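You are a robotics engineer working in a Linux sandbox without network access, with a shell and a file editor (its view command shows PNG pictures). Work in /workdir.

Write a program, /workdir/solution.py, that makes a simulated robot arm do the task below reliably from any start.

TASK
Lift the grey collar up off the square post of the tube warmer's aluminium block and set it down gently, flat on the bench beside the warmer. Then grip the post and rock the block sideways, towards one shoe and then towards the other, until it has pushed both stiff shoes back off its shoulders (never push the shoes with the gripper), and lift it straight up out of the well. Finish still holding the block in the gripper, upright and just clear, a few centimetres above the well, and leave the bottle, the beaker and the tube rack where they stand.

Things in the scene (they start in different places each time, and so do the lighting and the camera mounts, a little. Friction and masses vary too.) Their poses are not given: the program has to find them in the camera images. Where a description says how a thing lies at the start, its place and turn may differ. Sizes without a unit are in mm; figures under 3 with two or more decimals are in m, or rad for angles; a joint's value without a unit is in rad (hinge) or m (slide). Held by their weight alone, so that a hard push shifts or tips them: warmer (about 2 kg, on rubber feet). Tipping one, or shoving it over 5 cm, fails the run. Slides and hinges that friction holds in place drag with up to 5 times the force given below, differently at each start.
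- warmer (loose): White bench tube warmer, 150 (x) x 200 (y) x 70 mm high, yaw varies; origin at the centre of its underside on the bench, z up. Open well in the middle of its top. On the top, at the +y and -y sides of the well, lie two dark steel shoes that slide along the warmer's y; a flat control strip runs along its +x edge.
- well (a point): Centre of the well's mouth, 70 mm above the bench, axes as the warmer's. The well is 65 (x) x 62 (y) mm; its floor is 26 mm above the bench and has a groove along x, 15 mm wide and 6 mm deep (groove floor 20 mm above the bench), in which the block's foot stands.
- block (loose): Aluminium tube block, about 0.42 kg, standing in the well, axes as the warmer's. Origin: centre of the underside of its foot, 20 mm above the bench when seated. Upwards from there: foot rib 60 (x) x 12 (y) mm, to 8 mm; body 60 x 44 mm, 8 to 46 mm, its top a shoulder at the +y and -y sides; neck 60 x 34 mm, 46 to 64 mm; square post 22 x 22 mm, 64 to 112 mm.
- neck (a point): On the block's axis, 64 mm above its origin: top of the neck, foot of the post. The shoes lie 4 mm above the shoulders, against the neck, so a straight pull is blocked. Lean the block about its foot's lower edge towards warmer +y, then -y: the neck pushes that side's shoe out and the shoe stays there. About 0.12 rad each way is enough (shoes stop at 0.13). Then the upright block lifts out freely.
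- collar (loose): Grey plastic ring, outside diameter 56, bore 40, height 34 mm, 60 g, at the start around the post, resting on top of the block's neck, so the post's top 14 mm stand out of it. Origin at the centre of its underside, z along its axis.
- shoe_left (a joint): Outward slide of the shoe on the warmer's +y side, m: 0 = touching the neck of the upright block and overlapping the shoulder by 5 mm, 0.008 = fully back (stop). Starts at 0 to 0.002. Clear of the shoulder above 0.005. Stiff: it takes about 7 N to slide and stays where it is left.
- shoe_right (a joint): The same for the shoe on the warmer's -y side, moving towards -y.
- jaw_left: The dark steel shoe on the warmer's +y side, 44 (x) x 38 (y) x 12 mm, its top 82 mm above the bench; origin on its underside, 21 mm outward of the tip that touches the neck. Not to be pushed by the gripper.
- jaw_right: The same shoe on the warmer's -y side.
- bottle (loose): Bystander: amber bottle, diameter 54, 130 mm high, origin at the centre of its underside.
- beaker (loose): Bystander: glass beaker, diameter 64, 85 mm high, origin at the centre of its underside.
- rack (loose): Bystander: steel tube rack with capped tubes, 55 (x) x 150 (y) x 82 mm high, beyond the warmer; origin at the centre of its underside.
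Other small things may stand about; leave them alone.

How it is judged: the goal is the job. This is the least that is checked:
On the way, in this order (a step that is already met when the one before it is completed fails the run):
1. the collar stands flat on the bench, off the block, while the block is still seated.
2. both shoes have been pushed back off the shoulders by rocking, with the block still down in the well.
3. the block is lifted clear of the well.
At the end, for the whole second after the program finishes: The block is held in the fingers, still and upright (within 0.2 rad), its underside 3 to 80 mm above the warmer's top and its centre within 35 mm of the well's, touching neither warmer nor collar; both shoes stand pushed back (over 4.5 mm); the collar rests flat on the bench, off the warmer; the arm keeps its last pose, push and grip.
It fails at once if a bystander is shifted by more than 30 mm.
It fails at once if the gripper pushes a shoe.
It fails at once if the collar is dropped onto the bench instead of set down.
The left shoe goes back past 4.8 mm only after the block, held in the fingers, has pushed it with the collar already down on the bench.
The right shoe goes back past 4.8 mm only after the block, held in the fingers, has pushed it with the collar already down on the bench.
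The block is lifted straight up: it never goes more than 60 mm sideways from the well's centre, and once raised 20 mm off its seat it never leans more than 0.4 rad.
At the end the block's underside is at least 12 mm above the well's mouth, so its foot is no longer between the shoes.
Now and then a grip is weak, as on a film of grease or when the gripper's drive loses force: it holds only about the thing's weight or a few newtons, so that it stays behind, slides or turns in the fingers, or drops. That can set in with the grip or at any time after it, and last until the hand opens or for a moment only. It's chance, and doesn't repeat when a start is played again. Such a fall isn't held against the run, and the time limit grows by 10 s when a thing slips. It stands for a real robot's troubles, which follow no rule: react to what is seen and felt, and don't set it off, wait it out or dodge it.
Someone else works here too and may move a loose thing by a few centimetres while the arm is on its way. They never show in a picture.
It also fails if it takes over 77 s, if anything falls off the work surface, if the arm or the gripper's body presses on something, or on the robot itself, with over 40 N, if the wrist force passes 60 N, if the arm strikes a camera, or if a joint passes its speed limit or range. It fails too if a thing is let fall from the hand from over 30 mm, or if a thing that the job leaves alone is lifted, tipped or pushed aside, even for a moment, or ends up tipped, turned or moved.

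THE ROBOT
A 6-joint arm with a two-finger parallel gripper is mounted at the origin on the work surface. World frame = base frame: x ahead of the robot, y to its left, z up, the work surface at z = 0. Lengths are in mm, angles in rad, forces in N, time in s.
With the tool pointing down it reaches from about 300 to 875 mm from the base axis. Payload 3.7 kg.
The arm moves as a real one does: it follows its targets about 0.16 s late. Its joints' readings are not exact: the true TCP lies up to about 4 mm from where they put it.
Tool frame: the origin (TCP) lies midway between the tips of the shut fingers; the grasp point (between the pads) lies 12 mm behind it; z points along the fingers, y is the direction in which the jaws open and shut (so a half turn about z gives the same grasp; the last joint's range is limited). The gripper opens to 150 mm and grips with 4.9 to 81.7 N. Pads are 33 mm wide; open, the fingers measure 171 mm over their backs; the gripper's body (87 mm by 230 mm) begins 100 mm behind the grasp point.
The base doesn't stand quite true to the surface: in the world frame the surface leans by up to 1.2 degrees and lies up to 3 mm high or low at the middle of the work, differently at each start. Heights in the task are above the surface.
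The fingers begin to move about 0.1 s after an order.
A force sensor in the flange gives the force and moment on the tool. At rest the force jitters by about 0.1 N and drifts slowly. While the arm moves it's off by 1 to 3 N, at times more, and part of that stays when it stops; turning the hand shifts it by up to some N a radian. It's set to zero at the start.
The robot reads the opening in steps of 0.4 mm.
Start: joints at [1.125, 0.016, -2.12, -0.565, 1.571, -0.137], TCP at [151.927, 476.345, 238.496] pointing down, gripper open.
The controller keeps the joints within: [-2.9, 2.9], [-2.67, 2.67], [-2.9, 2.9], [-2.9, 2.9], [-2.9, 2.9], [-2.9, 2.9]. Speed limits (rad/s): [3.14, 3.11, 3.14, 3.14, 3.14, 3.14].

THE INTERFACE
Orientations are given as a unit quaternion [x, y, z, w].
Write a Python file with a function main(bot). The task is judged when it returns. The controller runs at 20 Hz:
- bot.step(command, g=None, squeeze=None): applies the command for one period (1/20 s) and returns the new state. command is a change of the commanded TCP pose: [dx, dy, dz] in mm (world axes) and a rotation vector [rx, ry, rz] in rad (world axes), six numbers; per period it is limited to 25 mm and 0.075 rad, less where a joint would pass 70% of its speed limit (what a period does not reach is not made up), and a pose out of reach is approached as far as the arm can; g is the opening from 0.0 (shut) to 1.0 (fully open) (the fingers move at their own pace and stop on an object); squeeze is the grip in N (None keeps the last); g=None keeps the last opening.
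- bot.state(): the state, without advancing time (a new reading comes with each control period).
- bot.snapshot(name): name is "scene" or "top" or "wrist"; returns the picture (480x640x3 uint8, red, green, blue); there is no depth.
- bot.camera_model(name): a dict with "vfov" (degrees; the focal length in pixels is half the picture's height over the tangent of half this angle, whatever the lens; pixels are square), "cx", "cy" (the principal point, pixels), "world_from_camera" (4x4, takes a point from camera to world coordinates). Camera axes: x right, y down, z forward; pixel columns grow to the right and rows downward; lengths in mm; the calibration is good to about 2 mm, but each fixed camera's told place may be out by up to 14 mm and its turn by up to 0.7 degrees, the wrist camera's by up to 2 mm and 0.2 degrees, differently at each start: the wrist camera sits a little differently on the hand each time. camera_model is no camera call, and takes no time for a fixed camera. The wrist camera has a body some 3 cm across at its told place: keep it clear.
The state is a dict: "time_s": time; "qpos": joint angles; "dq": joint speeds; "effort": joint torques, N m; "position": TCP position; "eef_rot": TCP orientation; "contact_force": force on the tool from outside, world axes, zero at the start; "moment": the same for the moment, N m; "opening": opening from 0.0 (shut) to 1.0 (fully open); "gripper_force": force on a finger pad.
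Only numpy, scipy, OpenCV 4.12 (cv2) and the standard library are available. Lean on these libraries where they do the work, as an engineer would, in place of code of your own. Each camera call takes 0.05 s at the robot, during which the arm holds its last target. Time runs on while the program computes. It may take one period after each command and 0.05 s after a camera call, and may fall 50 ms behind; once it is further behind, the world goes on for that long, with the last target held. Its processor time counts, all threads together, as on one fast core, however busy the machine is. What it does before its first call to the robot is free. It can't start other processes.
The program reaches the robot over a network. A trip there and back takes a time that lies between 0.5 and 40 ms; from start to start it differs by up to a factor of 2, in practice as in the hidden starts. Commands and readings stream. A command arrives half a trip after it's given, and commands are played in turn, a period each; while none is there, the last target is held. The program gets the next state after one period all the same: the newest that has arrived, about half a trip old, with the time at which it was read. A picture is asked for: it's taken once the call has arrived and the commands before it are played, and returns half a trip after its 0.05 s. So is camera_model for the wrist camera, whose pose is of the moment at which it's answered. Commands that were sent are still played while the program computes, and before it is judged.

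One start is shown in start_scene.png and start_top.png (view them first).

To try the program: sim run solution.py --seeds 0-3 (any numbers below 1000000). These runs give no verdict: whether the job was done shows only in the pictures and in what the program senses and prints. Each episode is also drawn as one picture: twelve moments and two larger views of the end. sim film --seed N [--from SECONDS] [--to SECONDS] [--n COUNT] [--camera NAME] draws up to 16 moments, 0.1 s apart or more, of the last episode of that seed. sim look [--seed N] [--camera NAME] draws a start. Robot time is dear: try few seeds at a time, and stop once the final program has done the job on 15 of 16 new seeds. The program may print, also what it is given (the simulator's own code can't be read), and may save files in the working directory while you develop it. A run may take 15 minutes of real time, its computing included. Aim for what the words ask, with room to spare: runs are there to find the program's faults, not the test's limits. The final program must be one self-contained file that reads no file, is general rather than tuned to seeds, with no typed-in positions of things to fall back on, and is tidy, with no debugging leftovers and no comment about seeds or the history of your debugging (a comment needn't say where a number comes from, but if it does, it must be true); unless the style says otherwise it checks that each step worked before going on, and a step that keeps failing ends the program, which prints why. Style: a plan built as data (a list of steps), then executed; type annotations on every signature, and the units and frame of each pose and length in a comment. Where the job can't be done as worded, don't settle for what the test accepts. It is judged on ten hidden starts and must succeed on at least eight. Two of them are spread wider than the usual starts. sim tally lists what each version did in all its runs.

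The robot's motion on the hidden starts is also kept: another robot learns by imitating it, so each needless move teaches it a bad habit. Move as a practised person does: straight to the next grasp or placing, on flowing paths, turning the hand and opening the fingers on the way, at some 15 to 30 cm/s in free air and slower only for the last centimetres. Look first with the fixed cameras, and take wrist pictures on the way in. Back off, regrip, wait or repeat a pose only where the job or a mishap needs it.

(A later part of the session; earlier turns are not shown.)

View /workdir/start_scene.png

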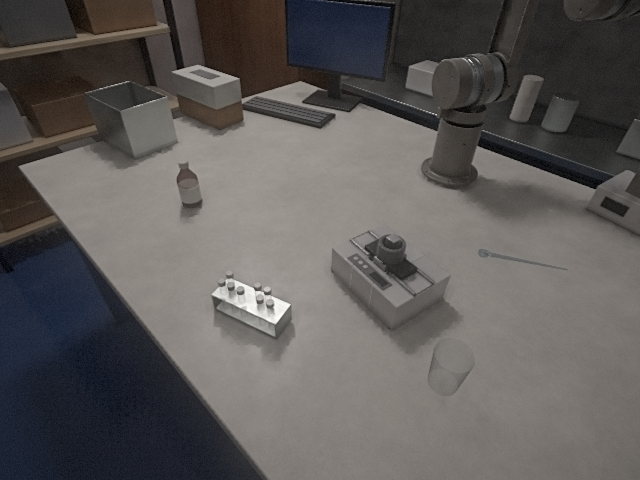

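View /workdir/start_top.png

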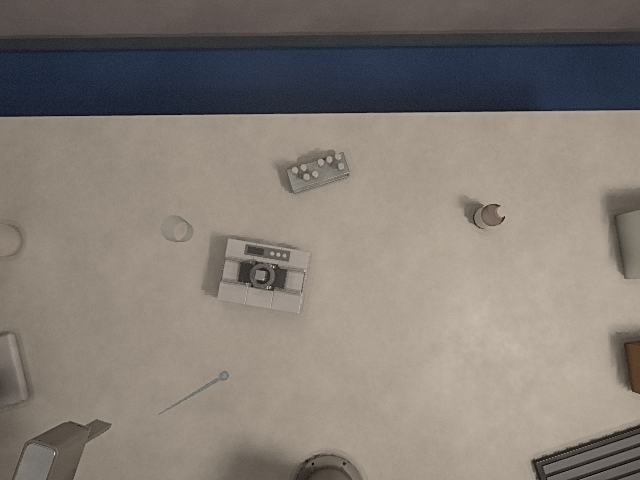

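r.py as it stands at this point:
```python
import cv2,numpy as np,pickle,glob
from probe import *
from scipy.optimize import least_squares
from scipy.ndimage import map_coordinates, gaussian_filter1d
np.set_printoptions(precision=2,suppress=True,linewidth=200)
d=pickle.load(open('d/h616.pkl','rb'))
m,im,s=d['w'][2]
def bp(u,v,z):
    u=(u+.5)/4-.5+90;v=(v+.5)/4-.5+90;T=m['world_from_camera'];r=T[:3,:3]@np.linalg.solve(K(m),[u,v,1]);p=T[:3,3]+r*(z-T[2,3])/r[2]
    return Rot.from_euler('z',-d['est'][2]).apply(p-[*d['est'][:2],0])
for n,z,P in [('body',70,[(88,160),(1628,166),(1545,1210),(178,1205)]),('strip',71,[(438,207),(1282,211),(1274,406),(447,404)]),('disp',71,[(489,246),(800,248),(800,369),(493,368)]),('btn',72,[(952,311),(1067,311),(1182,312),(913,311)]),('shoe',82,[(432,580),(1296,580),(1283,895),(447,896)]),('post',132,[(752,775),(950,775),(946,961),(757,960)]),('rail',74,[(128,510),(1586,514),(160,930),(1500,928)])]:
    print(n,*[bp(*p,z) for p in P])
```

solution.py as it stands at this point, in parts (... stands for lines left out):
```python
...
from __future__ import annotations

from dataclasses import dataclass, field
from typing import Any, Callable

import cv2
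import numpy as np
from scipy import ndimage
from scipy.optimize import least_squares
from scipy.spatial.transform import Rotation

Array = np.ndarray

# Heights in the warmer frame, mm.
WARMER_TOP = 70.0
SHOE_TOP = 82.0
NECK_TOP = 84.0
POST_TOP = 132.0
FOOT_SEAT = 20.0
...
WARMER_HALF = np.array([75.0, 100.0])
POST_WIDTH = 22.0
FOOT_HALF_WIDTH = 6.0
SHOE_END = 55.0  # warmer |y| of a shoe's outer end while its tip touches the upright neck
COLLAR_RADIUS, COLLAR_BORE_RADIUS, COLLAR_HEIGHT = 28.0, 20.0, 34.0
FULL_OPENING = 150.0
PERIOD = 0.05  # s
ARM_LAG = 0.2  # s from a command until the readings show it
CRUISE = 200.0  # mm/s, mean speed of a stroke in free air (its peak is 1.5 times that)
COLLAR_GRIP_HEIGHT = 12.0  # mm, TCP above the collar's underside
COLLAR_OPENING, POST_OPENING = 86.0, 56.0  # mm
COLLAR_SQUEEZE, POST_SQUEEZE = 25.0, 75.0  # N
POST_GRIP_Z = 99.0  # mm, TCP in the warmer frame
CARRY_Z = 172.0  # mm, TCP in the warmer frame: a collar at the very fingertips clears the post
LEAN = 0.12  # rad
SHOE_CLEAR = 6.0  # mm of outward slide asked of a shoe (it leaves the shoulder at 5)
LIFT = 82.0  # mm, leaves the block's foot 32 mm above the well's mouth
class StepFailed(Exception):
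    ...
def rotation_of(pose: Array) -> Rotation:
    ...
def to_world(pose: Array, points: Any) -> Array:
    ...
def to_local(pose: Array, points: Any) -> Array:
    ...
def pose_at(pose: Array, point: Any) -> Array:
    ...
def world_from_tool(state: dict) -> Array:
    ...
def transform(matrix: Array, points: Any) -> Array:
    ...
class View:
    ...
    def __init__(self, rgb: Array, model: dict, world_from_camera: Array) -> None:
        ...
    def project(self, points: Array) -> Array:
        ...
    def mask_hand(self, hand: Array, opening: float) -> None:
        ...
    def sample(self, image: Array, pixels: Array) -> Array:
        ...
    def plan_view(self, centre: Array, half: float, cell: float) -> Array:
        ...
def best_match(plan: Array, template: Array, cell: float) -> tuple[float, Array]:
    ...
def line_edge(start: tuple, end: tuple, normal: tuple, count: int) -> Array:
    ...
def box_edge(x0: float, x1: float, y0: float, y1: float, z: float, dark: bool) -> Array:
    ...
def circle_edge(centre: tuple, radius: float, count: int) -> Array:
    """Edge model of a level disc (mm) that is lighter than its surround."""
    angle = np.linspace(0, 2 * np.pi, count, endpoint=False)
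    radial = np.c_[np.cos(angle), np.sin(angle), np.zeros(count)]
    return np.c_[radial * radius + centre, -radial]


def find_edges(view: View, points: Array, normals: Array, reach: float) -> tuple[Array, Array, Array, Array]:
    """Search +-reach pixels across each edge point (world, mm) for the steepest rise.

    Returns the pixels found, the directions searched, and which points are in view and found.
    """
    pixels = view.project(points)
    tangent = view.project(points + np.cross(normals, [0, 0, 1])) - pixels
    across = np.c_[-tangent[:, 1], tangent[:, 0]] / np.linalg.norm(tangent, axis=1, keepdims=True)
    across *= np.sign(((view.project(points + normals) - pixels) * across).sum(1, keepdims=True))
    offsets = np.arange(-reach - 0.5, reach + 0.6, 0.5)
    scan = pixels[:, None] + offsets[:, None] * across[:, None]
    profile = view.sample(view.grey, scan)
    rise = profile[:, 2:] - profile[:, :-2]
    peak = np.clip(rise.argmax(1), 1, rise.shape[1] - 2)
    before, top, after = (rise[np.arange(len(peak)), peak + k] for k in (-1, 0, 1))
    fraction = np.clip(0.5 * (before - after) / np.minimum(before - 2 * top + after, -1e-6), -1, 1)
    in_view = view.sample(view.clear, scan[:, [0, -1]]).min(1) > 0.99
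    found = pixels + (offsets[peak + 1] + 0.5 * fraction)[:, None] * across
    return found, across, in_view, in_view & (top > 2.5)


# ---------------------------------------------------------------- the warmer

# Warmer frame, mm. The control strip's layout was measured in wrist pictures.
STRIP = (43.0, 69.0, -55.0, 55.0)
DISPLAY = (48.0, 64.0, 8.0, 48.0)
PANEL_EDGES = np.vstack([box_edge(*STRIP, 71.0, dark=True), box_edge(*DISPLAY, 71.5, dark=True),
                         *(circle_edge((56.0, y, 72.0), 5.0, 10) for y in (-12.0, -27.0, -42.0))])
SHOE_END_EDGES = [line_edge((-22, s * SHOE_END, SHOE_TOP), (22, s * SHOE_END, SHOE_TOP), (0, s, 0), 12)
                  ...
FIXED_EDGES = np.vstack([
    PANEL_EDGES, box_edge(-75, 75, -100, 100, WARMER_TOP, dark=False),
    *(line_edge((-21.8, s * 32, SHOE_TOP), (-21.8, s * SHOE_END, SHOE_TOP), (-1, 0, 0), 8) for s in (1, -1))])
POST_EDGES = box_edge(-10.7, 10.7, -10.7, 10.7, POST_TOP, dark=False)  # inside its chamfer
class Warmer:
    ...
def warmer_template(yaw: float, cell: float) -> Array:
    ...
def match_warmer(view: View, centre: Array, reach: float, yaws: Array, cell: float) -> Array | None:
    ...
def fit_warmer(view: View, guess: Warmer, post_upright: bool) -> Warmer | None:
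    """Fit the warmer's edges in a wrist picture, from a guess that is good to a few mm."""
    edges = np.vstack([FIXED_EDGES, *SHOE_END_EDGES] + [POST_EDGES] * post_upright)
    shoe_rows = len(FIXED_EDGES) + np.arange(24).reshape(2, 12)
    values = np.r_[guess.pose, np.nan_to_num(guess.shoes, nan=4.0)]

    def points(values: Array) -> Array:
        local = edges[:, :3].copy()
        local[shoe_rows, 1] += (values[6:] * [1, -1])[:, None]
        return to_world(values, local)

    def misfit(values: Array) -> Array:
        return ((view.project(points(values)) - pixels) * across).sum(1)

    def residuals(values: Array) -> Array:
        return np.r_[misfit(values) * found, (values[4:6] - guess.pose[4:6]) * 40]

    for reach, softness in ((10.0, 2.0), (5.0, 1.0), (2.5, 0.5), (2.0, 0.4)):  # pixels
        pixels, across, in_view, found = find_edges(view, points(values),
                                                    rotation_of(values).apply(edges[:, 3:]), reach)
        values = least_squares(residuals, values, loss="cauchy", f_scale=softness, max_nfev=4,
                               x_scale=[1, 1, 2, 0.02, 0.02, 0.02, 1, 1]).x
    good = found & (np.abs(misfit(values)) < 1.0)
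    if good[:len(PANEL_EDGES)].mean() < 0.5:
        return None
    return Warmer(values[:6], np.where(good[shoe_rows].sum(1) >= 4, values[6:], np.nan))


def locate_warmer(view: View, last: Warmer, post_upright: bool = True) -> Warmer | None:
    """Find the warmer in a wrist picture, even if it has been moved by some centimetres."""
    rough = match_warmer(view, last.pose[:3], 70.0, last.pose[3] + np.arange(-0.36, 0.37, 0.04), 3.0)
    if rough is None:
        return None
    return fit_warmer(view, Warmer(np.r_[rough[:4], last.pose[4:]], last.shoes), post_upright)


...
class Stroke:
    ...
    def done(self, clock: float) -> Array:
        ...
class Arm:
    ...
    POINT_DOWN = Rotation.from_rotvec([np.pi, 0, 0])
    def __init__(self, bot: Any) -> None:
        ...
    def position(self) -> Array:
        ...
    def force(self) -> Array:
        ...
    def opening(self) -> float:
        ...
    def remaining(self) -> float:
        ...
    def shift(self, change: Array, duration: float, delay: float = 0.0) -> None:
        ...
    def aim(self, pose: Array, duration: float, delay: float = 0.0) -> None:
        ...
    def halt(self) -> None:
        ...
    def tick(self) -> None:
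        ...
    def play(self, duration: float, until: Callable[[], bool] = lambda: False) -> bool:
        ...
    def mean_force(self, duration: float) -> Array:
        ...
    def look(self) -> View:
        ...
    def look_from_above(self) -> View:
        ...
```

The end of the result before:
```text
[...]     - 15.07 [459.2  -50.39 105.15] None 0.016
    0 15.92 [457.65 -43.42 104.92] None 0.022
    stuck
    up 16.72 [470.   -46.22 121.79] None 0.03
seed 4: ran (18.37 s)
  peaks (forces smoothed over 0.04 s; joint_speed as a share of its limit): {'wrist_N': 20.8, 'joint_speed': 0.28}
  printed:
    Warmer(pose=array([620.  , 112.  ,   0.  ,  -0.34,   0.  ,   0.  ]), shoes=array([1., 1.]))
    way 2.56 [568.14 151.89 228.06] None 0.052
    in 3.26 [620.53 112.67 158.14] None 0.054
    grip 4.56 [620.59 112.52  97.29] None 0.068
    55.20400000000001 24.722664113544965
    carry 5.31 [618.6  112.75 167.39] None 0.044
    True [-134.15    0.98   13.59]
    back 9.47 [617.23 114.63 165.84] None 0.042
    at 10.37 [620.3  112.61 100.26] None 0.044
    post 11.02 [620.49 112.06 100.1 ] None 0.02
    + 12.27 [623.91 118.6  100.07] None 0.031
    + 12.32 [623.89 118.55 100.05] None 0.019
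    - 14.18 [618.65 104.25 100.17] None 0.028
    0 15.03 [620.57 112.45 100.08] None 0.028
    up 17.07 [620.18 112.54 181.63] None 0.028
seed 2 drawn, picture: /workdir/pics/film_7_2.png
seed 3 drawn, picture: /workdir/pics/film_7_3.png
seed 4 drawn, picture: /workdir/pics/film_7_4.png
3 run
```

```bash
cd /workdir; cat > off.py <<'E'
import pickle,glob,numpy as np,cv2,time
from solution import *
np.set_printoptions(precision=2,suppress=True,linewidth=200)
def load(f):
    L=pickle.load(open(f,'rb'));V=[]
    s0=L[0][1];wm=[l[2] for l in L if l[0]=='model' and l[1]=='wrist'][0];tc=np.linalg.inv(world_from_tool(s0))@wm['world_from_camera']
    tm=[l[2] for l in L if l[0]=='model' and l[1]=='top'][0];top=View([l[2] for l in L if l[0]=='snap' and l[1]=='top'][0],tm,tm['world_from_camera'])
    for i,l in enumerate(L):
        if l[0]=='snap' and l[1]=='wrist':
            s=L[i+1][1];h=world_from_tool(s);v=View(l[2],wm,h@tc);v.mask_hand(h,s['opening']*150);v.rgb=l[2];v.s=s;v.i=i;V.append(v)
    return L,top,V
def sheet(ims,name,n=4):
    ims=list(ims)
    while len(ims)%n: ims.append(ims[0]*0)
    cv2.imwrite(name,np.vstack([np.hstack(ims[i:i+n]) for i in range(0,len(ims),n)])[...,::-1])
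E
cat > r.py <<'E'
from off import *
F=sorted(glob.glob('d/r*'))
L,top,V=load(F[2])
o=[]
for v in V:
    im=v.rgb.copy();im[cv2.Canny(v.clear*255,50,50)>0]=(255,0,0);o.append(im)
sheet(o,'m0.png')
for f in F:
  L,top,V=load(f)
  w=match_warmer(top,np.array([560.,0,0]),300,np.arange(-1.6,1.6,.06),4.)
  for v in V[:3]: 
    plan=v.plan_view(w[:3]+[0,0,76],145,3.)
    print(max((best_match(plan, warmer_template(y, 3.), 3.)+(y,) for y in w[3]+np.arange(-.36,.37,.04)),key=lambda m:m[0]))
L,top,V=load(F[1])
for l in [l for l in L if l[0]=='step'][85:150:3]: print(round(l[1]['time_s'],2),l[1]['position'],l[1]['qpos'],l[1]['dq'],l[2][:3])
E
python3 r.py
```

View /workdir/m0.png

```text
(0.7734825611114502, array([0., 3.]), np.float64(1.27675647831893e-15))
(0.7180395722389221, array([0., 9.]), np.float64(0.08000000000000124))
(0.525671660900116, array([-12.,  24.]), np.float64(-0.2799999999999986))
(0.7545232176780701, array([18., -9.]), np.float64(-0.33999999999999914))
(0.7652965784072876, array([12., -3.]), np.float64(-0.29999999999999916))
(0.667474091053009, array([15., -3.]), np.float64(-0.33999999999999914))
(0.8534383773803711, array([ -6., -12.]), np.float64(-0.33999999999999914))
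(0.8538066148757935, array([-9., -3.]), np.float64(-0.33999999999999914))
(0.5699490308761597, array([-9., 15.]), np.float64(-0.659999999999999))
4.46 [620.57 112.53  97.28] [ 0.07  0.54 -1.94 -0.91  1.57  0.41] [ 0.    0.    0.   -0.   -0.01  0.  ] [0. 0. 0.]
4.66 [620.61 112.51  97.28] [ 0.07  0.54 -1.94 -0.91  1.57  0.41] [ 0. -0.  0.  0. -0.  0.] [0.  0.  3.1]
4.81 [618.28 112.33  99.46] [ 0.07  0.53 -1.94 -0.89  1.57  0.41] [-0.   -0.14  0.06  0.24  0.   -0.  ] [0.   0.   7.09]
4.96 [619.22 112.45 117.71] [ 0.07  0.5  -1.92 -0.84  1.57  0.41] [-0.   -0.28  0.14  0.4   0.    0.  ] [0.   0.   8.09]
5.11 [620.08 112.46 141.65] [ 0.07  0.45 -1.9  -0.78  1.57  0.41] [ 0.   -0.28  0.17  0.43 -0.    0.  ] [0.   0.   6.09]
5.26 [620.04 112.48 162.58] [ 0.07  0.42 -1.88 -0.72  1.57  0.41] [ 0.   -0.22  0.06  0.26 -0.    0.02] [-5.06  1.79  1.11]
5.46 [608.71 116.09 172.42] [ 0.08  0.38 -1.9  -0.71  1.57  0.42] [ 0.07 -0.18 -0.28 -0.03  0.    0.07] [-8.99  3.18  0.  ]
5.61 [585.61 123.95 171.14] [ 0.09  0.34 -1.96 -0.72  1.57  0.44] [ 0.14 -0.32 -0.5  -0.17 -0.    0.14] [-10.56   3.74   0.  ]
5.76 [555.93 134.57 171.3 ] [ 0.12  0.29 -2.04 -0.75  1.57  0.46] [ 0.17 -0.36 -0.55 -0.2   0.    0.17] [-9.78  3.46 -2.63]
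5.91 [526.88 145.32 167.65] [ 0.14  0.25 -2.12 -0.79  1.57  0.48] [ 0.17 -0.19 -0.56 -0.39  0.    0.16] [-6.63  2.35 -6.74]
6.06 [504.16 153.47 152.44] [ 0.17  0.24 -2.2  -0.87  1.57  0.51] [ 0.11  0.11 -0.47 -0.61  0.    0.11] [-1.13  0.4  -9.31]
6.21 [494.51 157.01 128.18] [ 0.18  0.28 -2.26 -0.97  1.57  0.51] [ 0.03  0.44 -0.28 -0.73 -0.    0.03] [  0.     0.   -10.34]
6.36 [493.01 157.39  98.06] [ 0.18  0.36 -2.29 -1.08  1.57  0.52] [-0.    0.58 -0.2  -0.77 -0.    0.01] [ 0.    0.   -9.82]
6.51 [492.51 157.28  67.74] [ 0.18  0.45 -2.32 -1.19  1.57  0.52] [-0.    0.58 -0.13 -0.7  -0.    0.  ] [ 0.    0.   -7.77]
6.66 [491.93 157.19  41.97] [ 0.18  0.53 -2.33 -1.29  1.57  0.52] [ 0.    0.46 -0.07 -0.52  0.   -0.  ] [ 0.    0.   -4.17]
6.81 [491.36 157.08  25.35] [ 0.18  0.58 -2.34 -1.34  1.57  0.52] [ 0.    0.22 -0.02 -0.24 -0.    0.  ] [ 0.    0.   -0.08]
6.96 [492.41 157.29  21.26] [ 0.18  0.6  -2.34 -1.36  1.57  0.52] [ 0.    0.03  0.   -0.07  0.   -0.  ] [ 0.   0.  -0.5]
7.11 [493.37 157.53  20.63] [ 0.18  0.6  -2.34 -1.37  1.57  0.52] [-0.    0.04 -0.   -0.05 -0.    0.  ] [ 0.    0.   -0.79]
7.26 [493.44 157.59  18.17] [ 0.18  0.61 -2.34 -1.38  1.57  0.52] [-0.    0.06 -0.   -0.06 -0.   -0.  ] [ 0.    0.   -0.96]
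7.41 [493.13 157.55  14.96] [ 0.18  0.62 -2.34 -1.39  1.57  0.52] [-0.    0.07 -0.01 -0.07 -0.    0.  ] [ 0.  0. -1.]
7.56 [494.65 157.79  13.47] [ 0.18  0.63 -2.34 -1.4   1.57  0.52] [-0.    0.04  0.   -0.09 -0.    0.  ] [0.56 0.32 2.26]
7.71 [495.07 157.9   13.6 ] [ 0.18  0.63 -2.34 -1.4   1.57  0.52] [ 0.   -0.03  0.02  0.1  -0.    0.  ] [0. 0. 0.]
```

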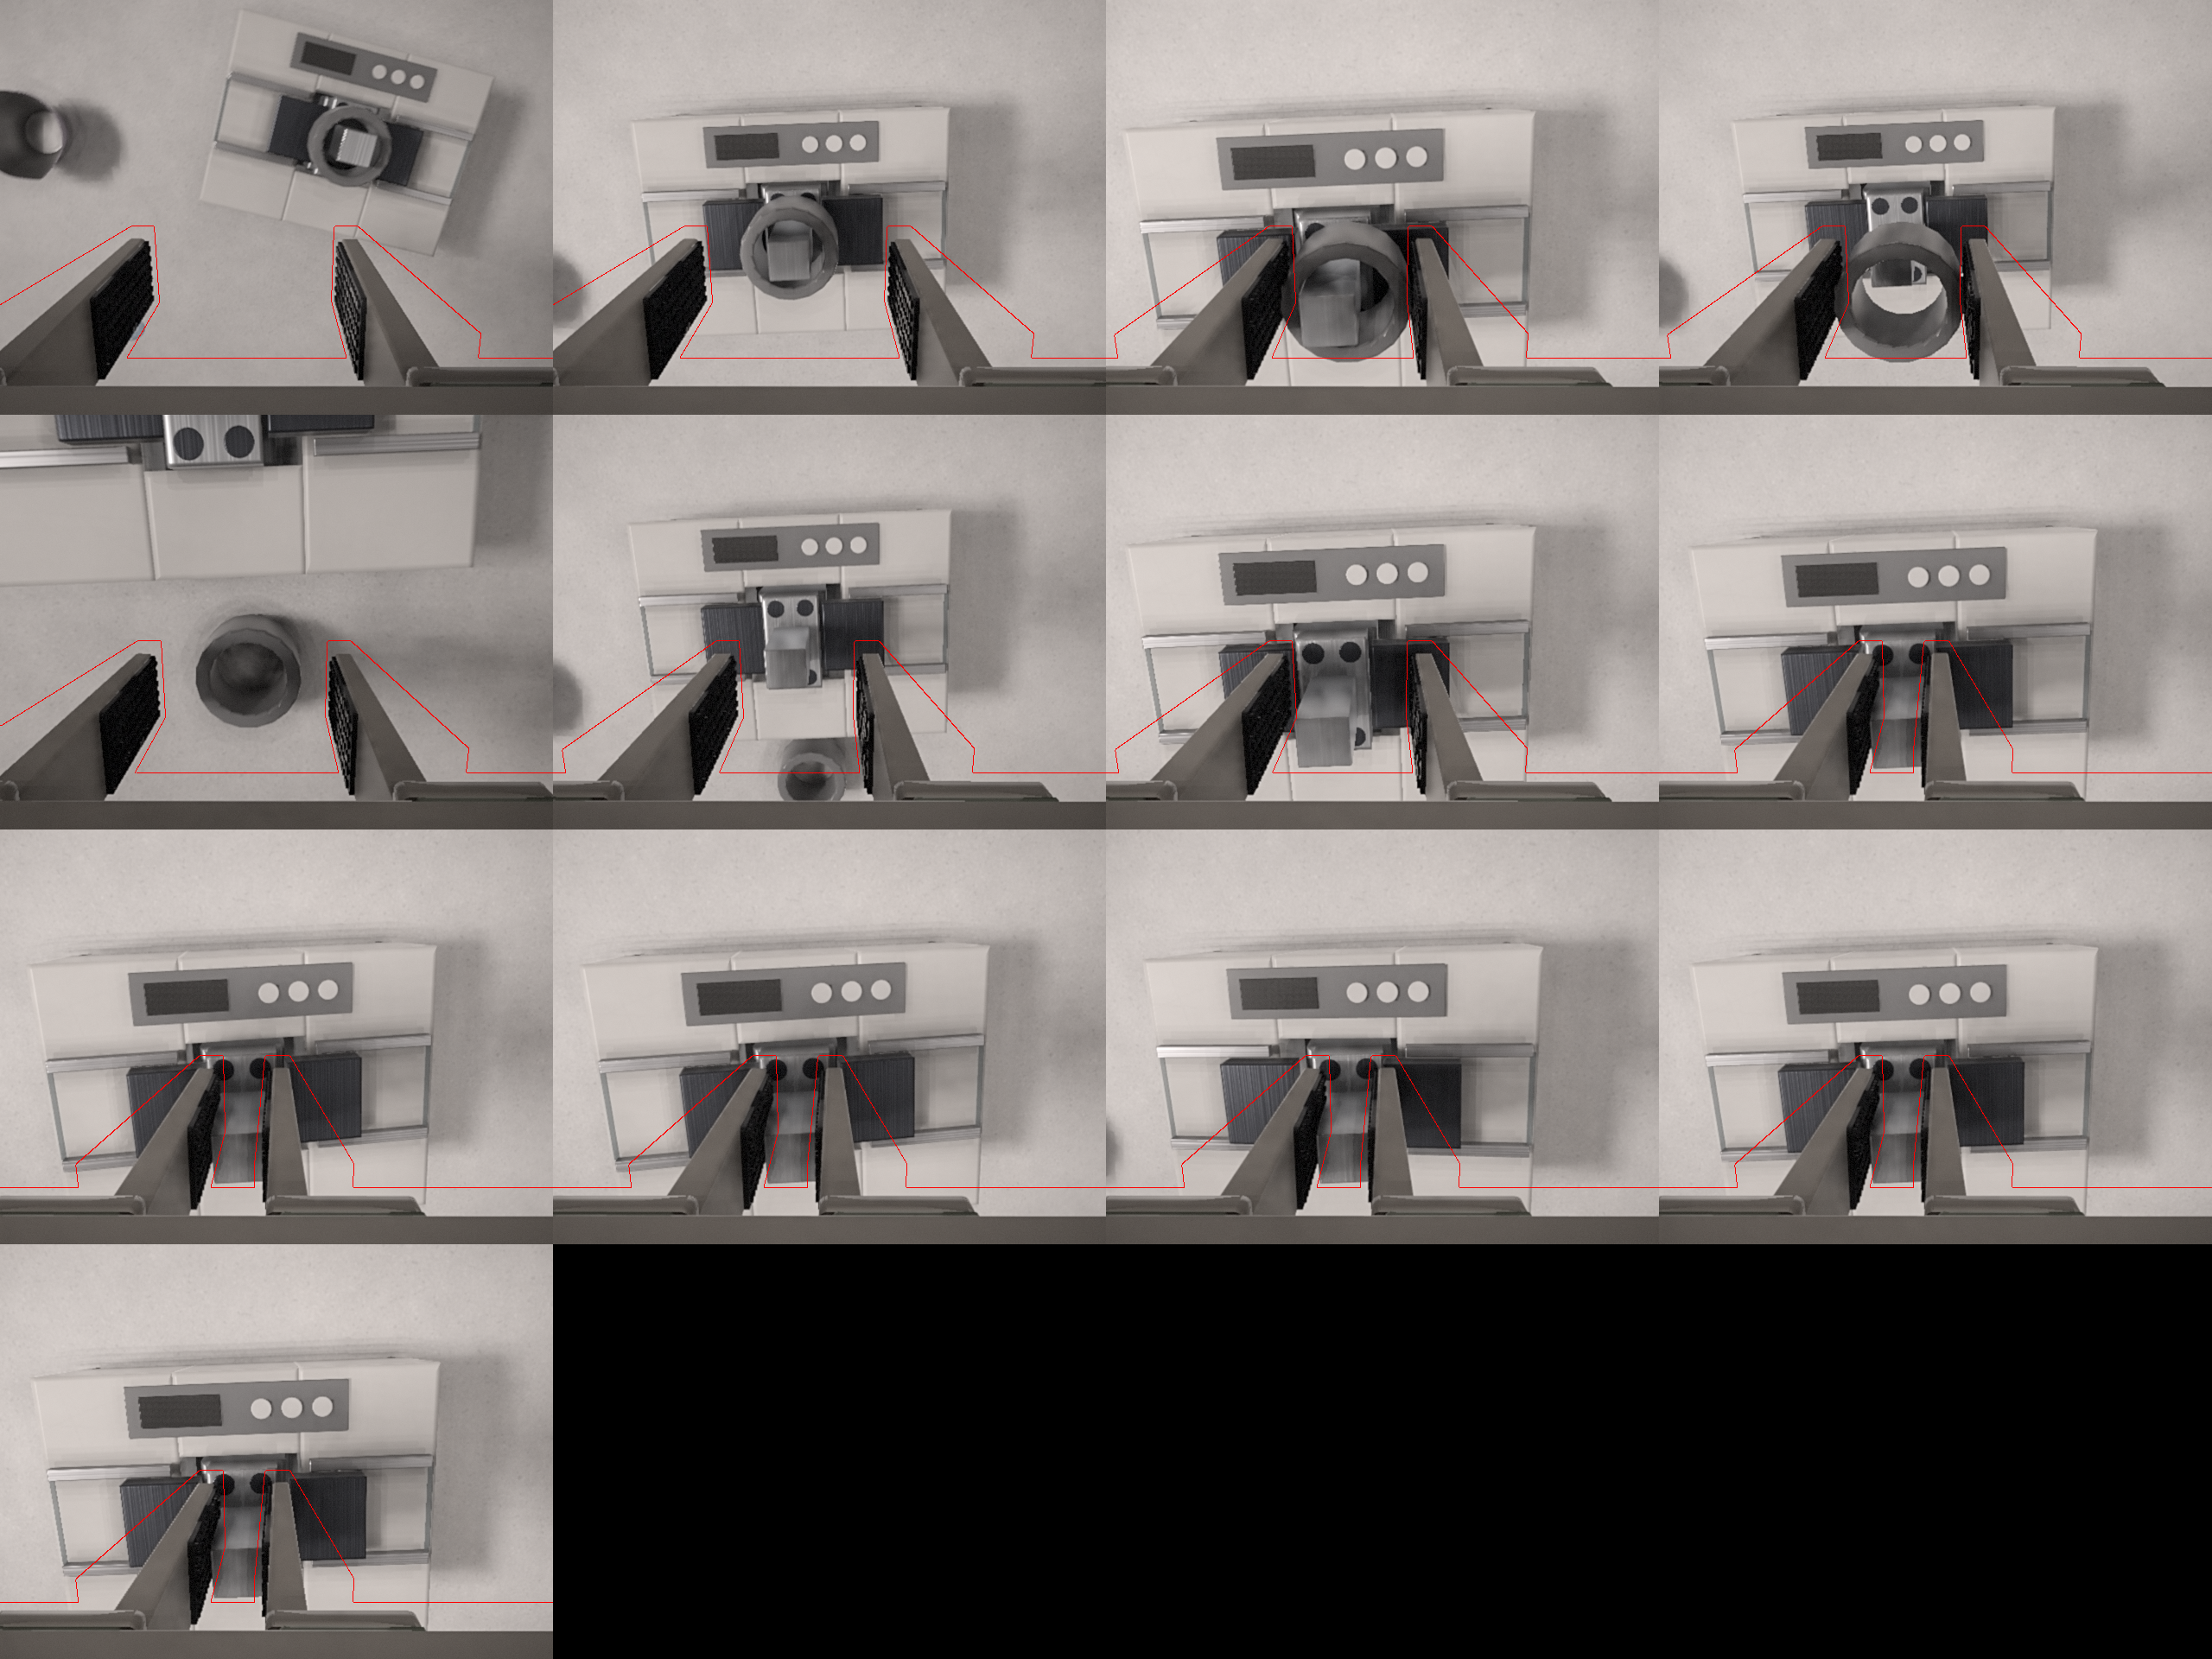

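```bash
cd /workdir; python3 - <<'E'
s=open('solution.py').read()
a=s.index('# ---------------------------------------------------------------- the warmer')
s=s[:a]+'''def fit_edges(view: View, place: Callable[[Array], Array], normals: Array, guess: Array,
              spread: Array) -> tuple[Array, Array]:
    """Fit a model's parameters to a picture's edges, by reweighted least squares.

    place maps parameters to edge points (world, mm), normals are their directions (world),
    spread is how far each parameter may be expected to lie from the guess.
    Returns the parameters, and which edge points agree with them.
    """
    scaled = np.zeros(len(guess))
    for reach, softness in ((10.0, 3.0), (6.0, 1.5), (3.0, 0.7), (2.0, 0.4)):  # pixels
        pixels, across, found = find_edges(view, place(guess + scaled * spread), normals, reach)

        def misfit(trial: Array) -> Array:
            return ((view.project(place(guess + trial * spread)) - pixels) * across).sum(1)

        start, slope = misfit(scaled), approx_fprime(scaled, misfit, 1e-4)
        error, step = start, np.zeros(len(guess))
        for _ in range(6):
            weighted = slope.T * found / (softness ** 2 + error ** 2)
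            step = -np.linalg.solve(weighted @ slope + np.eye(len(guess)), weighted @ start + scaled)
            error = start + slope @ step
        scaled = scaled + step
    return guess + scaled * spread, found & (np.abs(error) < 1.0)


'''+s[a:]
a=s.index('    values = np.r_[guess.pose, np.nan');b=s.index('def locate_warmer')
s=s[:a]+'''
    def place(values: Array) -> Array:
        local = edges[:, :3].copy()
        local[shoe_rows, 1] += (values[6:] * [1, -1])[:, None]
        return to_world(values, local)

    values, agree = fit_edges(view, place, rotation_of(guess.pose).apply(edges[:, 3:]),
                              np.r_[guess.pose, np.nan_to_num(guess.shoes, nan=4.0)],
                              np.array([4, 4, 6, 0.05, 0.003, 0.003, 4, 4]))
    if agree[:len(PANEL_EDGES)].mean() < 0.7:
        return None
    return Warmer(values[:6], np.where(agree[shoe_rows].sum(1) >= 4, values[6:], np.nan))


'''+s[b:]
s=s.replace('import least_squares','import approx_fprime').replace("return found, across, in_view, in_view & (top > 2.5)","return found, across, in_view & (top > 2.5)").replace("-> tuple[Array, Array, Array, Array]:","-> tuple[Array, Array, Array]:")
s=s.replace('''    rough = match_warmer(view, last.pose[:3], 70''','''    if unmoved := fit_warmer(view, last, post_upright):
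        return unmoved
    rough = match_warmer(view, last.pose[:3], 70''')
open('solution.py','w').write(s)
E
cat > r.py <<'E'
from off import *
F=sorted(glob.glob('d/r*'))
for f in F:
  L,top,V=load(f)
  w=Warmer(match_warmer(top,np.array([560.,0,0]),300,np.arange(-1.6,1.6,.06),4.),np.ones(2));print(w)
  for k,v in enumerate(V):
    if k==8:w.shoes[0]=5
    if k==10:w.shoes[1]=5
    t=time.process_time();n=locate_warmer(v,w,k in(0,1,5,6))
    print(k,v.s['position'],n and (n.pose[:3],n.pose[3:]*100,n.shoes),round(time.process_time()-t,3))
    if n:w=n
  f0=None
  for l in L[V[6].i:][::3]:
    if l[0]=='step':
      s=l[1];R=rotation_of(w.pose).inv()
      if f0 is None:f0=s['contact_force'];m0=s['moment']
      zz=R.apply(Rot.from_quat(s['eef_rot']).apply([0,0,-1])) if (Rot:=Rotation) else 0
      print('  ',round(s['time_s'],2),to_local(w.pose,s['position']),round(zz[1],3),R.apply(s['contact_force']-f0),R.apply(s['moment']-m0),round(s['opening']*150,1),round(s['gripper_force']))
E
OMP_NUM_THREADS=1 python3 r.py
```

```text
Warmer(pose=array([440.  , -44.  ,   0.  ,   0.08,   0.  ,   0.  ]), shoes=array([1., 1.]))
0 [406.33  16.14 228.68] (array([441.9 , -41.68,  -6.4 ]), array([ 4.25,  0.49, -1.11]), array([1.28, 0.79])) 0.027
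1 [440.87 -41.6  153.74] (array([438.81, -32.61,  -9.7 ]), array([ 6.26,  0.77, -0.98]), array([1.04, 0.93])) 0.053
2 [441.63 -41.55  92.78] (array([438.88, -32.43,  -4.18]), array([ 6.44,  0.99, -1.08]), array([0.99,  nan])) 0.012
3 [438.61 -41.63 162.23] (array([437.13, -32.2 ,   1.4 ]), array([ 6.41,  1.12, -1.14]), array([0.96, 0.96])) 0.018
4 [333.17 -49.25  80.58] None 0.066
5 [448.68 -44.02 165.04] (array([443.4 , -31.98,  -4.08]), array([ 6.33,  1.2 , -1.31]), array([1.04, 1.04])) 0.069
6 [456.31 -44.   104.5 ] (array([439.28, -32.43,  -3.82]), array([ 6.41,  0.92, -1.15]), array([nan, nan])) 0.015
7 [457.79 -40.91 104.93] (array([438.78, -32.62,  -4.14]), array([ 6.49,  1.09, -1.1 ]), array([1.05, 3.97])) 0.015
8 [457.56 -32.26 105.05] (array([438.97, -32.38,  -4.13]), array([ 6.28,  1.12, -1.23]), array([1.15, 3.82])) 0.027
9 [457.61 -32.25 105.1 ] (array([439.11, -32.36,  -4.09]), array([ 6.28,  1.11, -1.34]), array([1.13, 3.84])) 0.019
10 [459.2  -50.39 105.15] (array([438.97, -36.05,  -3.99]), array([ 6.57,  1.07, -1.17]), array([0.98,  nan])) 0.022
11 [457.65 -43.42 104.92] (array([439.24, -35.82,  -4.  ]), array([ 6.28,  1.03, -1.25]), array([1.04, 7.85])) 0.021
12 [470.   -46.22 121.79] None 0.051
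   11.36 [ 18.31  -8.2  108.6 ] -0.009 [0. 0. 0.] [0. 0. 0.] 56.0 0
   11.51 [ 18.66  -7.48 108.5 ] -0.011 [-0.15  9.46  7.05] [ 2.18  0.24 -0.12] 36.9 4
   11.66 [ 19.63  -5.22 108.74] -0.017 [-1.61  9.64 10.93] [ 2.84  0.61 -0.21] 21.6 75
   11.81 [ 19.66  -5.21 108.78] -0.017 [-1.8   9.6  10.64] [ 2.81  0.61 -0.2 ] 21.6 75
   12.06 [ 19.63  -5.19 108.75] -0.016 [-1.7   9.5   8.89] [ 2.83  0.55 -0.2 ] 21.6 75
   12.21 [ 19.74  -4.81 108.83] -0.005 [-1.13  8.58  5.47] [ 2.5   0.3  -0.19] 21.6 74
   12.36 [ 19.72  -3.92 108.86] 0.018 [0.31 5.11 3.25] [ 1.82  0.05 -0.1 ] 21.6 74
   12.51 [ 19.75  -1.64 108.78] 0.045 [-0.67  5.87  4.04] [ 1.93  0.17 -0.13] 21.6 75
   12.66 [ 19.78   0.72 108.75] 0.073 [-0.64  5.39  4.67] [ 1.94  0.2  -0.14] 21.6 75
   12.81 [ 19.91   2.58 108.77] 0.094 [-0.9   5.86  5.62] [ 2.    0.26 -0.16] 21.6 75
   12.96 [ 19.96   3.39 108.79] 0.103 [-0.61  5.86  5.12] [ 2.01  0.26 -0.17] 21.6 75
   13.11 [ 20.     3.47 108.82] 0.104 [-0.72  5.87  4.68] [ 2.11  0.24 -0.16] 21.6 75
   13.32 [ 19.96   3.46 108.79] 0.104 [-0.68  6.13  4.81] [ 2.15  0.23 -0.16] 21.6 75
   13.47 [ 20.07   3.4  108.77] 0.102 [-1.    5.75  8.57] [ 1.87  0.43 -0.17] 21.6 75
   13.62 [ 20.31   2.17 108.75] 0.088 [-2.36  5.29 11.87] [ 1.76  0.81 -0.16] 21.6 75
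   13.77 [ 20.21   0.18 108.73] 0.065 [-3.28  4.86 12.95] [ 1.69  0.85 -0.16] 21.6 75
   13.92 [ 20.22  -2.34 108.79] 0.035 [-1.51  5.52 11.35] [ 1.62  0.61 -0.12] 21.6 75
   14.07 [ 20.35  -4.49 108.78] -0.001 [-2.48  9.66 12.84] [ 2.39  0.57 -0.23] 21.3 74
   14.22 [ 20.43  -6.51 108.75] -0.038 [-0.01 10.77 10.92] [ 2.84  0.22 -0.24] 21.6 74
   14.37 [ 20.42  -9.   108.74] -0.072 [ 0.14 11.29 11.8 ] [ 3.02  0.28 -0.24] 21.3 74
   14.52 [ 20.54 -11.42 108.94] -0.101 [-1.2  12.48 13.67] [ 3.31  0.51 -0.26] 21.3 74
   14.67 [ 20.49 -13.28 109.06] -0.121 [-0.01 11.6  12.06] [ 2.56  0.29 -0.23] 21.3 74
   14.82 [ 20.52 -14.57 109.12] -0.13 [-0.56 12.11 12.64] [ 2.29  0.37 -0.23] 21.3 74
   14.97 [ 20.45 -14.8  109.05] -0.132 [ 1.7  10.44  8.72] [ 1.97 -0.28 -0.08] 21.3 74
   15.22 [ 20.43 -14.79 109.04] -0.132 [ 1.83 10.36  8.97] [ 2.07 -0.32 -0.09] 21.3 74
   15.37 [ 19.96 -14.31 109.03] -0.111 [2.35 5.97 1.46] [ 1.49 -0.45 -0.13] 21.3 74
   15.52 [ 19.06 -12.69 108.69] -0.07 [1.11 1.77 2.02] [ 0.64 -0.11 -0.03] 21.3 74
   15.67 [ 19.26  -9.46 108.73] -0.032 [0.83 2.9  6.47] [ 0.83  0.13 -0.03] 21.3 74
   15.82 [ 19.32  -7.88 108.76] -0.013 [-0.25  2.13  5.89] [ 0.75  0.17 -0.02] 21.3 74
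   16.07 [ 19.29  -7.72 108.75] -0.01 [-0.08  2.66  5.58] [ 0.98  0.15 -0.02] 21.3 74
   16.22 [ 16.85  -7.45 109.21] -0.01 [ 1.74  0.54 -5.66] [ 0.25 -0.56  0.02] 21.3 74
   16.37 [ 15.97  -7.28 115.53] -0.011 [  2.26   0.01 -19.68] [ 0.33 -1.19 -0.  ] 21.3 74
   16.52 [ 19.03  -7.79 123.15] -0.011 [ -4.45   0.42 -21.06] [ 0.4   0.23 -0.01] 21.3 74
   16.67 [ 31.26 -10.98 126.02] -0.008 [  2.09  -1.39 -19.29] [-0.09 -0.97  0.15] 21.3 74
Warmer(pose=array([620.  , 112.  ,   0.  ,  -0.34,   0.  ,   0.  ]), shoes=array([1., 1.]))
0 [568.14 151.89 228.06] (array([636.85, 100.35,  -1.1 ]), array([-36.32,  -0.13,   0.74]), array([1.4 , 0.94])) 0.045
1 [620.53 112.67 158.14] (array([630.66, 107.82,  -3.84]), array([-33.85,   0.06,   0.98]), array([1.01, 0.95])) 0.059
2 [620.59 112.52  97.29] (array([630.63, 107.95,   1.96]), array([-33.64,   0.13,   0.91]), array([0.97, 1.  ])) 0.018
3 [618.6  112.75 167.39] (array([629.15, 108.4 ,   6.97]), array([-33.76,   0.04,   0.87]), array([1.09, 1.01])) 0.019
4 [493.46 158.04  78.64] None 0.044
5 [617.23 114.63 165.84] (array([633.51, 107.2 ,   1.26]), array([-33.52,   0.5 ,   0.97]), array([1.09, 0.83])) 0.019
6 [620.3  112.61 100.26] (array([631.06, 108.28,   2.44]), array([-33.7 ,   0.53,   0.68]), array([0.85, 0.95])) 0.013
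7 [620.49 112.06 100.1 ] (array([630.75, 108.15,   2.21]), array([-33.62,   0.45,   0.67]), array([0.98, 0.92])) 0.016
8 [623.91 118.6  100.07] (array([630.69, 108.25,   2.26]), array([-33.82,   0.68,   0.58]), array([6.39, 0.87])) 0.016
9 [623.89 118.55 100.05] (array([630.71, 108.35,   2.28]), array([-33.86,   0.89,   0.54]), array([6.36, 0.89])) 0.019
10 [618.65 104.25 100.17] (array([630.99, 108.51,   2.51]), array([-33.78,   0.66,   0.6 ]), array([5.88, 5.07])) 0.018
11 [620.57 112.45 100.08] (array([630.7 , 108.3 ,   2.29]), array([-33.65,   0.56,   0.67]), array([6.24, 4.94])) 0.013
12 [620.18 112.54 181.63] (array([630.43, 108.57,   2.7 ]), array([-33.66,   0.52,   0.87]), array([6.35, 4.93])) 0.013
   10.47 [-11.62   0.71  97.62] 0.002 [0. 0. 0.] [0. 0. 0.] 56.0 0
   10.62 [-11.66   0.66  97.54] 0.002 [-0.03  0.12 -0.02] [ 0.01  0.   -0.01] 36.9 0
   10.77 [-11.58   0.22  97.29] 0.003 [-0.9  -1.33  1.6 ] [-0.34  0.2  -0.01] 21.6 75
   10.92 [-11.5    0.21  97.32] 0.003 [-1.35 -1.15  3.11] [-0.39  0.33 -0.01] 21.6 75
   11.17 [-11.45   0.22  97.29] 0.003 [-2.67 -1.78  6.07] [-0.43  0.62 -0.02] 21.6 75
   11.32 [-11.06   0.37  97.27] 0.012 [-1.49 -1.67  4.73] [-0.34  0.33  0.  ] 21.6 75
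   11.47 [-10.57   0.86  97.31] 0.037 [-1.66 -6.73  7.13] [-1.55  0.51 -0.02] 21.6 75
   11.62 [-10.5    2.96  97.31] 0.064 [-1.96 -6.16  6.14] [-1.46  0.47 -0.03] 21.6 75
   11.77 [-10.52   5.16  97.25] 0.092 [-0.93 -6.43  5.65] [-1.59  0.4  -0.06] 21.6 75
   11.92 [-10.42   6.75  97.21] 0.114 [-1.65 -7.33  6.71] [-1.8   0.47 -0.09] 21.6 75
   12.07 [-10.44   7.41  97.22] 0.123 [-1.72 -7.35  6.8 ] [-1.87  0.54 -0.09] 21.6 75
   12.22 [-10.41   7.51  97.28] 0.124 [-1.38 -6.83  6.44] [-1.68  0.45 -0.07] 21.6 75
   12.43 [-10.42   7.47  97.25] 0.125 [-1.4  -6.7   6.17] [-1.64  0.44 -0.05] 21.6 75
   12.57 [-10.37   7.52  97.17] 0.123 [-2.38 -8.11 10.05] [-2.32  0.72 -0.15] 21.6 75
   12.72 [-10.16   7.2   97.08] 0.107 [-0.1  -4.44  8.49] [-1.61  0.03 -0.07] 21.6 75
   12.88 [-10.29   6.52  97.18] 0.081 [ 0.96 -1.28  7.46] [-0.7  -0.18 -0.02] 21.6 75
   13.03 [-10.28   4.22  97.25] 0.05 [ 0.87 -1.44  7.73] [-0.67 -0.23 -0.03] 21.6 75
   13.18 [-10.28   1.57  97.26] 0.016 [ 1.93 -0.64  6.28] [-0.45 -0.38 -0.02] 21.6 75
   13.32 [-10.35  -1.1   97.23] -0.02 [ 0.74 -0.27  7.98] [-0.34 -0.29 -0.02] 21.6 75
   13.47 [-10.6   -2.95  97.4 ] -0.056 [2.36 3.55 5.59] [ 0.32 -0.56  0.01] 21.6 75
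   13.62 [-10.63  -5.09  97.42] -0.084 [1.4  3.74 5.89] [ 0.32 -0.45 -0.02] 21.6 75
   13.78 [-10.7   -6.75  97.37] -0.105 [1.65 3.32 5.69] [ 0.44 -0.51 -0.03] 21.6 75
   13.93 [-10.7   -7.6   97.39] -0.116 [2.17 3.67 5.8 ] [ 0.51 -0.53 -0.03] 21.6 75
   14.07 [-10.67  -7.76  97.4 ] -0.119 [2.31 3.46 5.62] [ 0.38 -0.51 -0.04] 21.6 75
   14.32 [-10.67  -7.79  97.38] -0.118 [1.55 3.72 5.61] [ 0.63 -0.37 -0.03] 21.6 75
   14.47 [-10.69  -7.13  97.41] -0.099 [0.98 1.35 6.25] [ 0.63 -0.13  0.02] 21.6 75
   14.62 [-11.03  -4.61  97.41] -0.059 [1.34 1.36 3.68] [ 0.28 -0.36 -0.01] 21.6 75
   14.78 [-11.19  -1.37  97.28] -0.019 [ 1.95 -1.17  3.52] [-0.32 -0.35 -0.01] 21.6 75
   14.93 [-11.49   0.47  97.26] -0.002 [ 1.61 -0.88  4.33] [-0.35 -0.34 -0.01] 21.6 75
   15.18 [-11.56   0.58  97.26] 0.001 [2.42 0.29 5.38] [ 0.18 -0.59  0.01] 21.6 75
   15.32 [-13.21  -0.05  97.52] 0.004 [ 1.55  0.3  -3.91] [ 0.07 -0.2   0.  ] 21.6 75
   15.47 [-13.93  -0.52 103.66] 0.005 [ 1.4   0.25 -5.92] [-0.02 -0.39 -0.  ] 21.6 75
   15.62 [-13.18   0.1  115.61] 0.004 [-0.35 -0.09 -5.82] [ 0.02  0.06 -0.01] 21.6 75
   15.78 [-12.52   0.48 128.97] 0.002 [ 0.56 -0.15 -5.49] [ 0.01  0.06 -0.  ] 21.6 75
   15.93 [-12.42   0.65 142.24] 0.002 [ 0.96 -0.19 -5.76] [ 0.01  0.06 -0.  ] 21.6 75
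   16.07 [-12.41   0.73 154.92] 0.002 [-0.13 -0.77 -5.69] [ 0.01  0.07 -0.  ] 21.6 75
   16.23 [-12.42   0.77 165.9 ] 0.002 [-0.28  0.38 -5.63] [ 0.01  0.08 -0.01] 21.6 75
   16.38 [-12.54   0.78 173.97] 0.002 [ 0.06 -0.   -5.57] [ 0.    0.07 -0.01] 21.6 75
   16.52 [-12.53   0.78 178.11] 0.002 [ 0.48  0.1  -5.19] [ 0.02  0.06 -0.01] 21.6 75
   16.68 [-12.85   0.68 178.44] 0.002 [ 0.54  0.16 -5.66] [ 0.02  0.07 -0.01] 21.6 75
   16.82 [-12.87   0.66 178.44] 0.002 [ 0.4   0.41 -5.61] [ 0.02  0.06 -0.  ] 21.6 75
   16.98 [-12.81   0.72 178.65] 0.002 [ 0.5   0.24 -5.67] [ 0.01  0.07 -0.01] 21.6 75
Warmer(pose=array([464.  ,  44.  ,   0.  ,  -0.34,   0.  ,   0.  ]), shoes=array([1., 1.]))
0 [420.85 103.44 228.31] (array([458.55,  32.03,  -4.36]), array([-36.88,   0.27,  -0.24]), array([0.2, 1.3])) 0.066
1 [458.71  31.86 152.51] (array([455.5 ,  42.87,  -8.39]), array([-33.15,   0.64,  -0.9 ]), array([ nan, 1.15])) 0.049
2 [459.19  32.1   91.29] (array([455.5 ,  43.45,  -0.9 ]), array([-32.98,   0.6 ,  -0.99]), array([nan, nan])) 0.013
3 [456.29  32.08 160.35] (array([454.09,  44.03,   3.35]), array([-33.04,   0.53,  -1.27]), array([2.51, 1.4 ])) 0.012
4 [334.75  82.54  67.08] None 0.044
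5 [455.53  34.04 155.73] (array([459.37,  41.69,  -1.55]), array([-32.98,   0.1 ,  -1.37]), array([2.31, 1.04])) 0.022
6 [460.48  32.45  92.95] (array([456.28,  43.06,  -0.86]), array([-32.97,   0.14,  -1.43]), array([nan, nan])) 0.013
7 [461.25  33.7   93.11] (array([454.63,  41.05,  -0.94]), array([-33.2 ,   0.3 ,  -1.52]), array([2.19, 1.96])) 0.012
8 [464.53  40.37  93.26] (array([454.57,  41.28,  -1.28]), array([-33.35,   0.46,  -1.63]), array([4.1 , 2.08])) 0.013
9 [464.55  40.38  93.26] (array([454.74,  41.45,  -1.41]), array([-33.39,   0.65,  -1.84]), array([4.11, 2.18])) 0.012
10 [458.36  25.55  93.18] (array([454.22,  40.29,  -1.89]), array([-33.6 ,   1.14,  -2.07]), array([4.27, 7.75])) 0.012
11 [461.73  32.05  92.96] (array([454.26,  40.47,  -1.68]), array([-33.8 ,   1.48,  -2.18]), array([4.11, 7.73])) 0.012
12 [462.39  32.59  93.04] (array([454.89,  40.74,  -1.39]), array([-33.9 ,   1.84,  -2.13]), array([4.02, 7.74])) 0.012
   10.26 [ 9.71 -3.57 94.61] 0.016 [0. 0. 0.] [0. 0. 0.] 56.0 0
   10.41 [ 9.78 -3.48 94.46] 0.016 [-0.22  3.03  0.7 ] [ 0.42  0.01 -0.  ] 36.9 0
   10.56 [ 9.69 -2.23 94.49] 0.012 [-1.03  6.02  0.87] [ 1.47  0.25 -0.01] 22.0 73
   10.71 [ 9.67 -2.21 94.47] 0.012 [-0.98  5.83  0.97] [ 1.46  0.25 -0.01] 22.0 73
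   10.96 [ 9.65 -2.19 94.49] 0.013 [-0.17  5.09  0.7 ] [ 1.37  0.06 -0.  ] 22.0 73
   11.11 [ 9.68 -1.99 94.42] 0.024 [-1.12  4.55  2.98] [ 1.21  0.18 -0.01] 22.0 73
   11.26 [ 9.97 -1.03 94.32] 0.048 [-1.8   2.41  6.07] [ 0.66  0.49 -0.02] 22.0 73
   11.41 [10.28  1.13 94.43] 0.076 [-1.74  1.35  7.11] [ 0.39  0.55 -0.03] 22.0 73
   11.56 [10.47  2.86 94.45] 0.106 [-2.32 -3.3   8.44] [-0.38  0.8   0.2 ] 22.0 73
   11.71 [10.52  4.39 94.42] 0.127 [-2.22 -2.8   8.08] [-0.35  0.75  0.18] 22.0 73
   11.86 [10.59  5.09 94.44] 0.136 [-1.86 -2.99  8.29] [-0.39  0.73  0.16] 22.0 73
   12.01 [10.57  5.18 94.43] 0.138 [-1.83 -2.64  8.42] [-0.27  0.7   0.18] 22.0 73
   12.21 [10.58  5.16 94.44] 0.138 [-1.82 -2.41  8.23] [-0.23  0.72  0.17] 22.0 73
   12.36 [10.6   5.18 94.4 ] 0.135 [-2.91 -2.48  9.73] [-0.61  0.94  0.13] 22.0 73
   12.51 [10.87  4.73 94.35] 0.12 [-0.25 -0.08  8.82] [-0.15  0.24  0.02] 22.0 73
   12.66 [11.01  3.03 94.33] 0.096 [-1.72  0.09 12.05] [-0.22  0.6  -0.02] 22.0 73
   12.81 [10.92  0.67 94.31] 0.066 [-1.13  1.24 10.36] [0.06 0.27 0.  ] 22.0 73
   12.96 [10.79 -1.78 94.27] 0.03 [1.14 4.18 7.85] [ 0.79 -0.06  0.07] 22.0 73
   13.11 [10.35 -2.63 94.43] -0.011 [ 2.2  10.79  3.14] [ 2.52 -0.42  0.02] 22.0 73
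   13.26 [10.03 -5.52 94.5 ] -0.043 [ 1.01 10.29  2.36] [ 2.05 -0.36  0.03] 22.0 73
   13.41 [ 9.62 -8.28 94.47] -0.071 [ 1.25  8.02 -0.11] [ 1.72 -0.38  0.03] 22.0 73
   13.56 [ 9.63 -9.92 94.6 ] -0.092 [0.27 8.63 2.31] [ 1.77 -0.09  0.04] 22.0 73
   13.71 [  9.66 -10.72  94.71] -0.103 [-0.    8.71  2.9 ] [1.81 0.03 0.05] 22.0 73
   13.86 [  9.61 -10.86  94.73] -0.105 [0.4  8.45 2.47] [1.72 0.03 0.06] 22.0 73
   14.12 [  9.65 -10.89  94.75] -0.105 [0.76 8.99 2.7 ] [ 1.88 -0.06  0.05] 22.0 73
   14.27 [  9.91 -10.44  94.39] -0.084 [-1.46  5.11  9.23] [ 1.23  0.4  -0.  ] 22.0 73
   14.42 [10.51 -8.2  94.34] -0.044 [-1.96  1.6  12.46] [ 0.48  0.81 -0.  ] 22.0 73
   14.57 [10.64 -5.22 94.36] -0.005 [-2.96  0.87 12.09] [ 0.    0.79 -0.01] 22.0 73
   14.72 [10.65 -3.77 94.34] 0.014 [-1.78  0.26 10.94] [-0.19  0.67 -0.03] 22.0 73
   14.97 [10.47 -3.63 94.34] 0.017 [0.03 1.25 6.54] [ 0.3  -0.05 -0.03] 22.0 73
   15.12 [ 9.03 -4.44 95.58] 0.02 [ 4.46  0.13 -6.06] [ 0.01 -1.61  0.12] 22.0 73
   15.27 [ 9.96 -3.49 96.45] 0.018 [-0.54  0.12 -4.75] [ 0.02 -0.06 -0.01] 22.0 73
```

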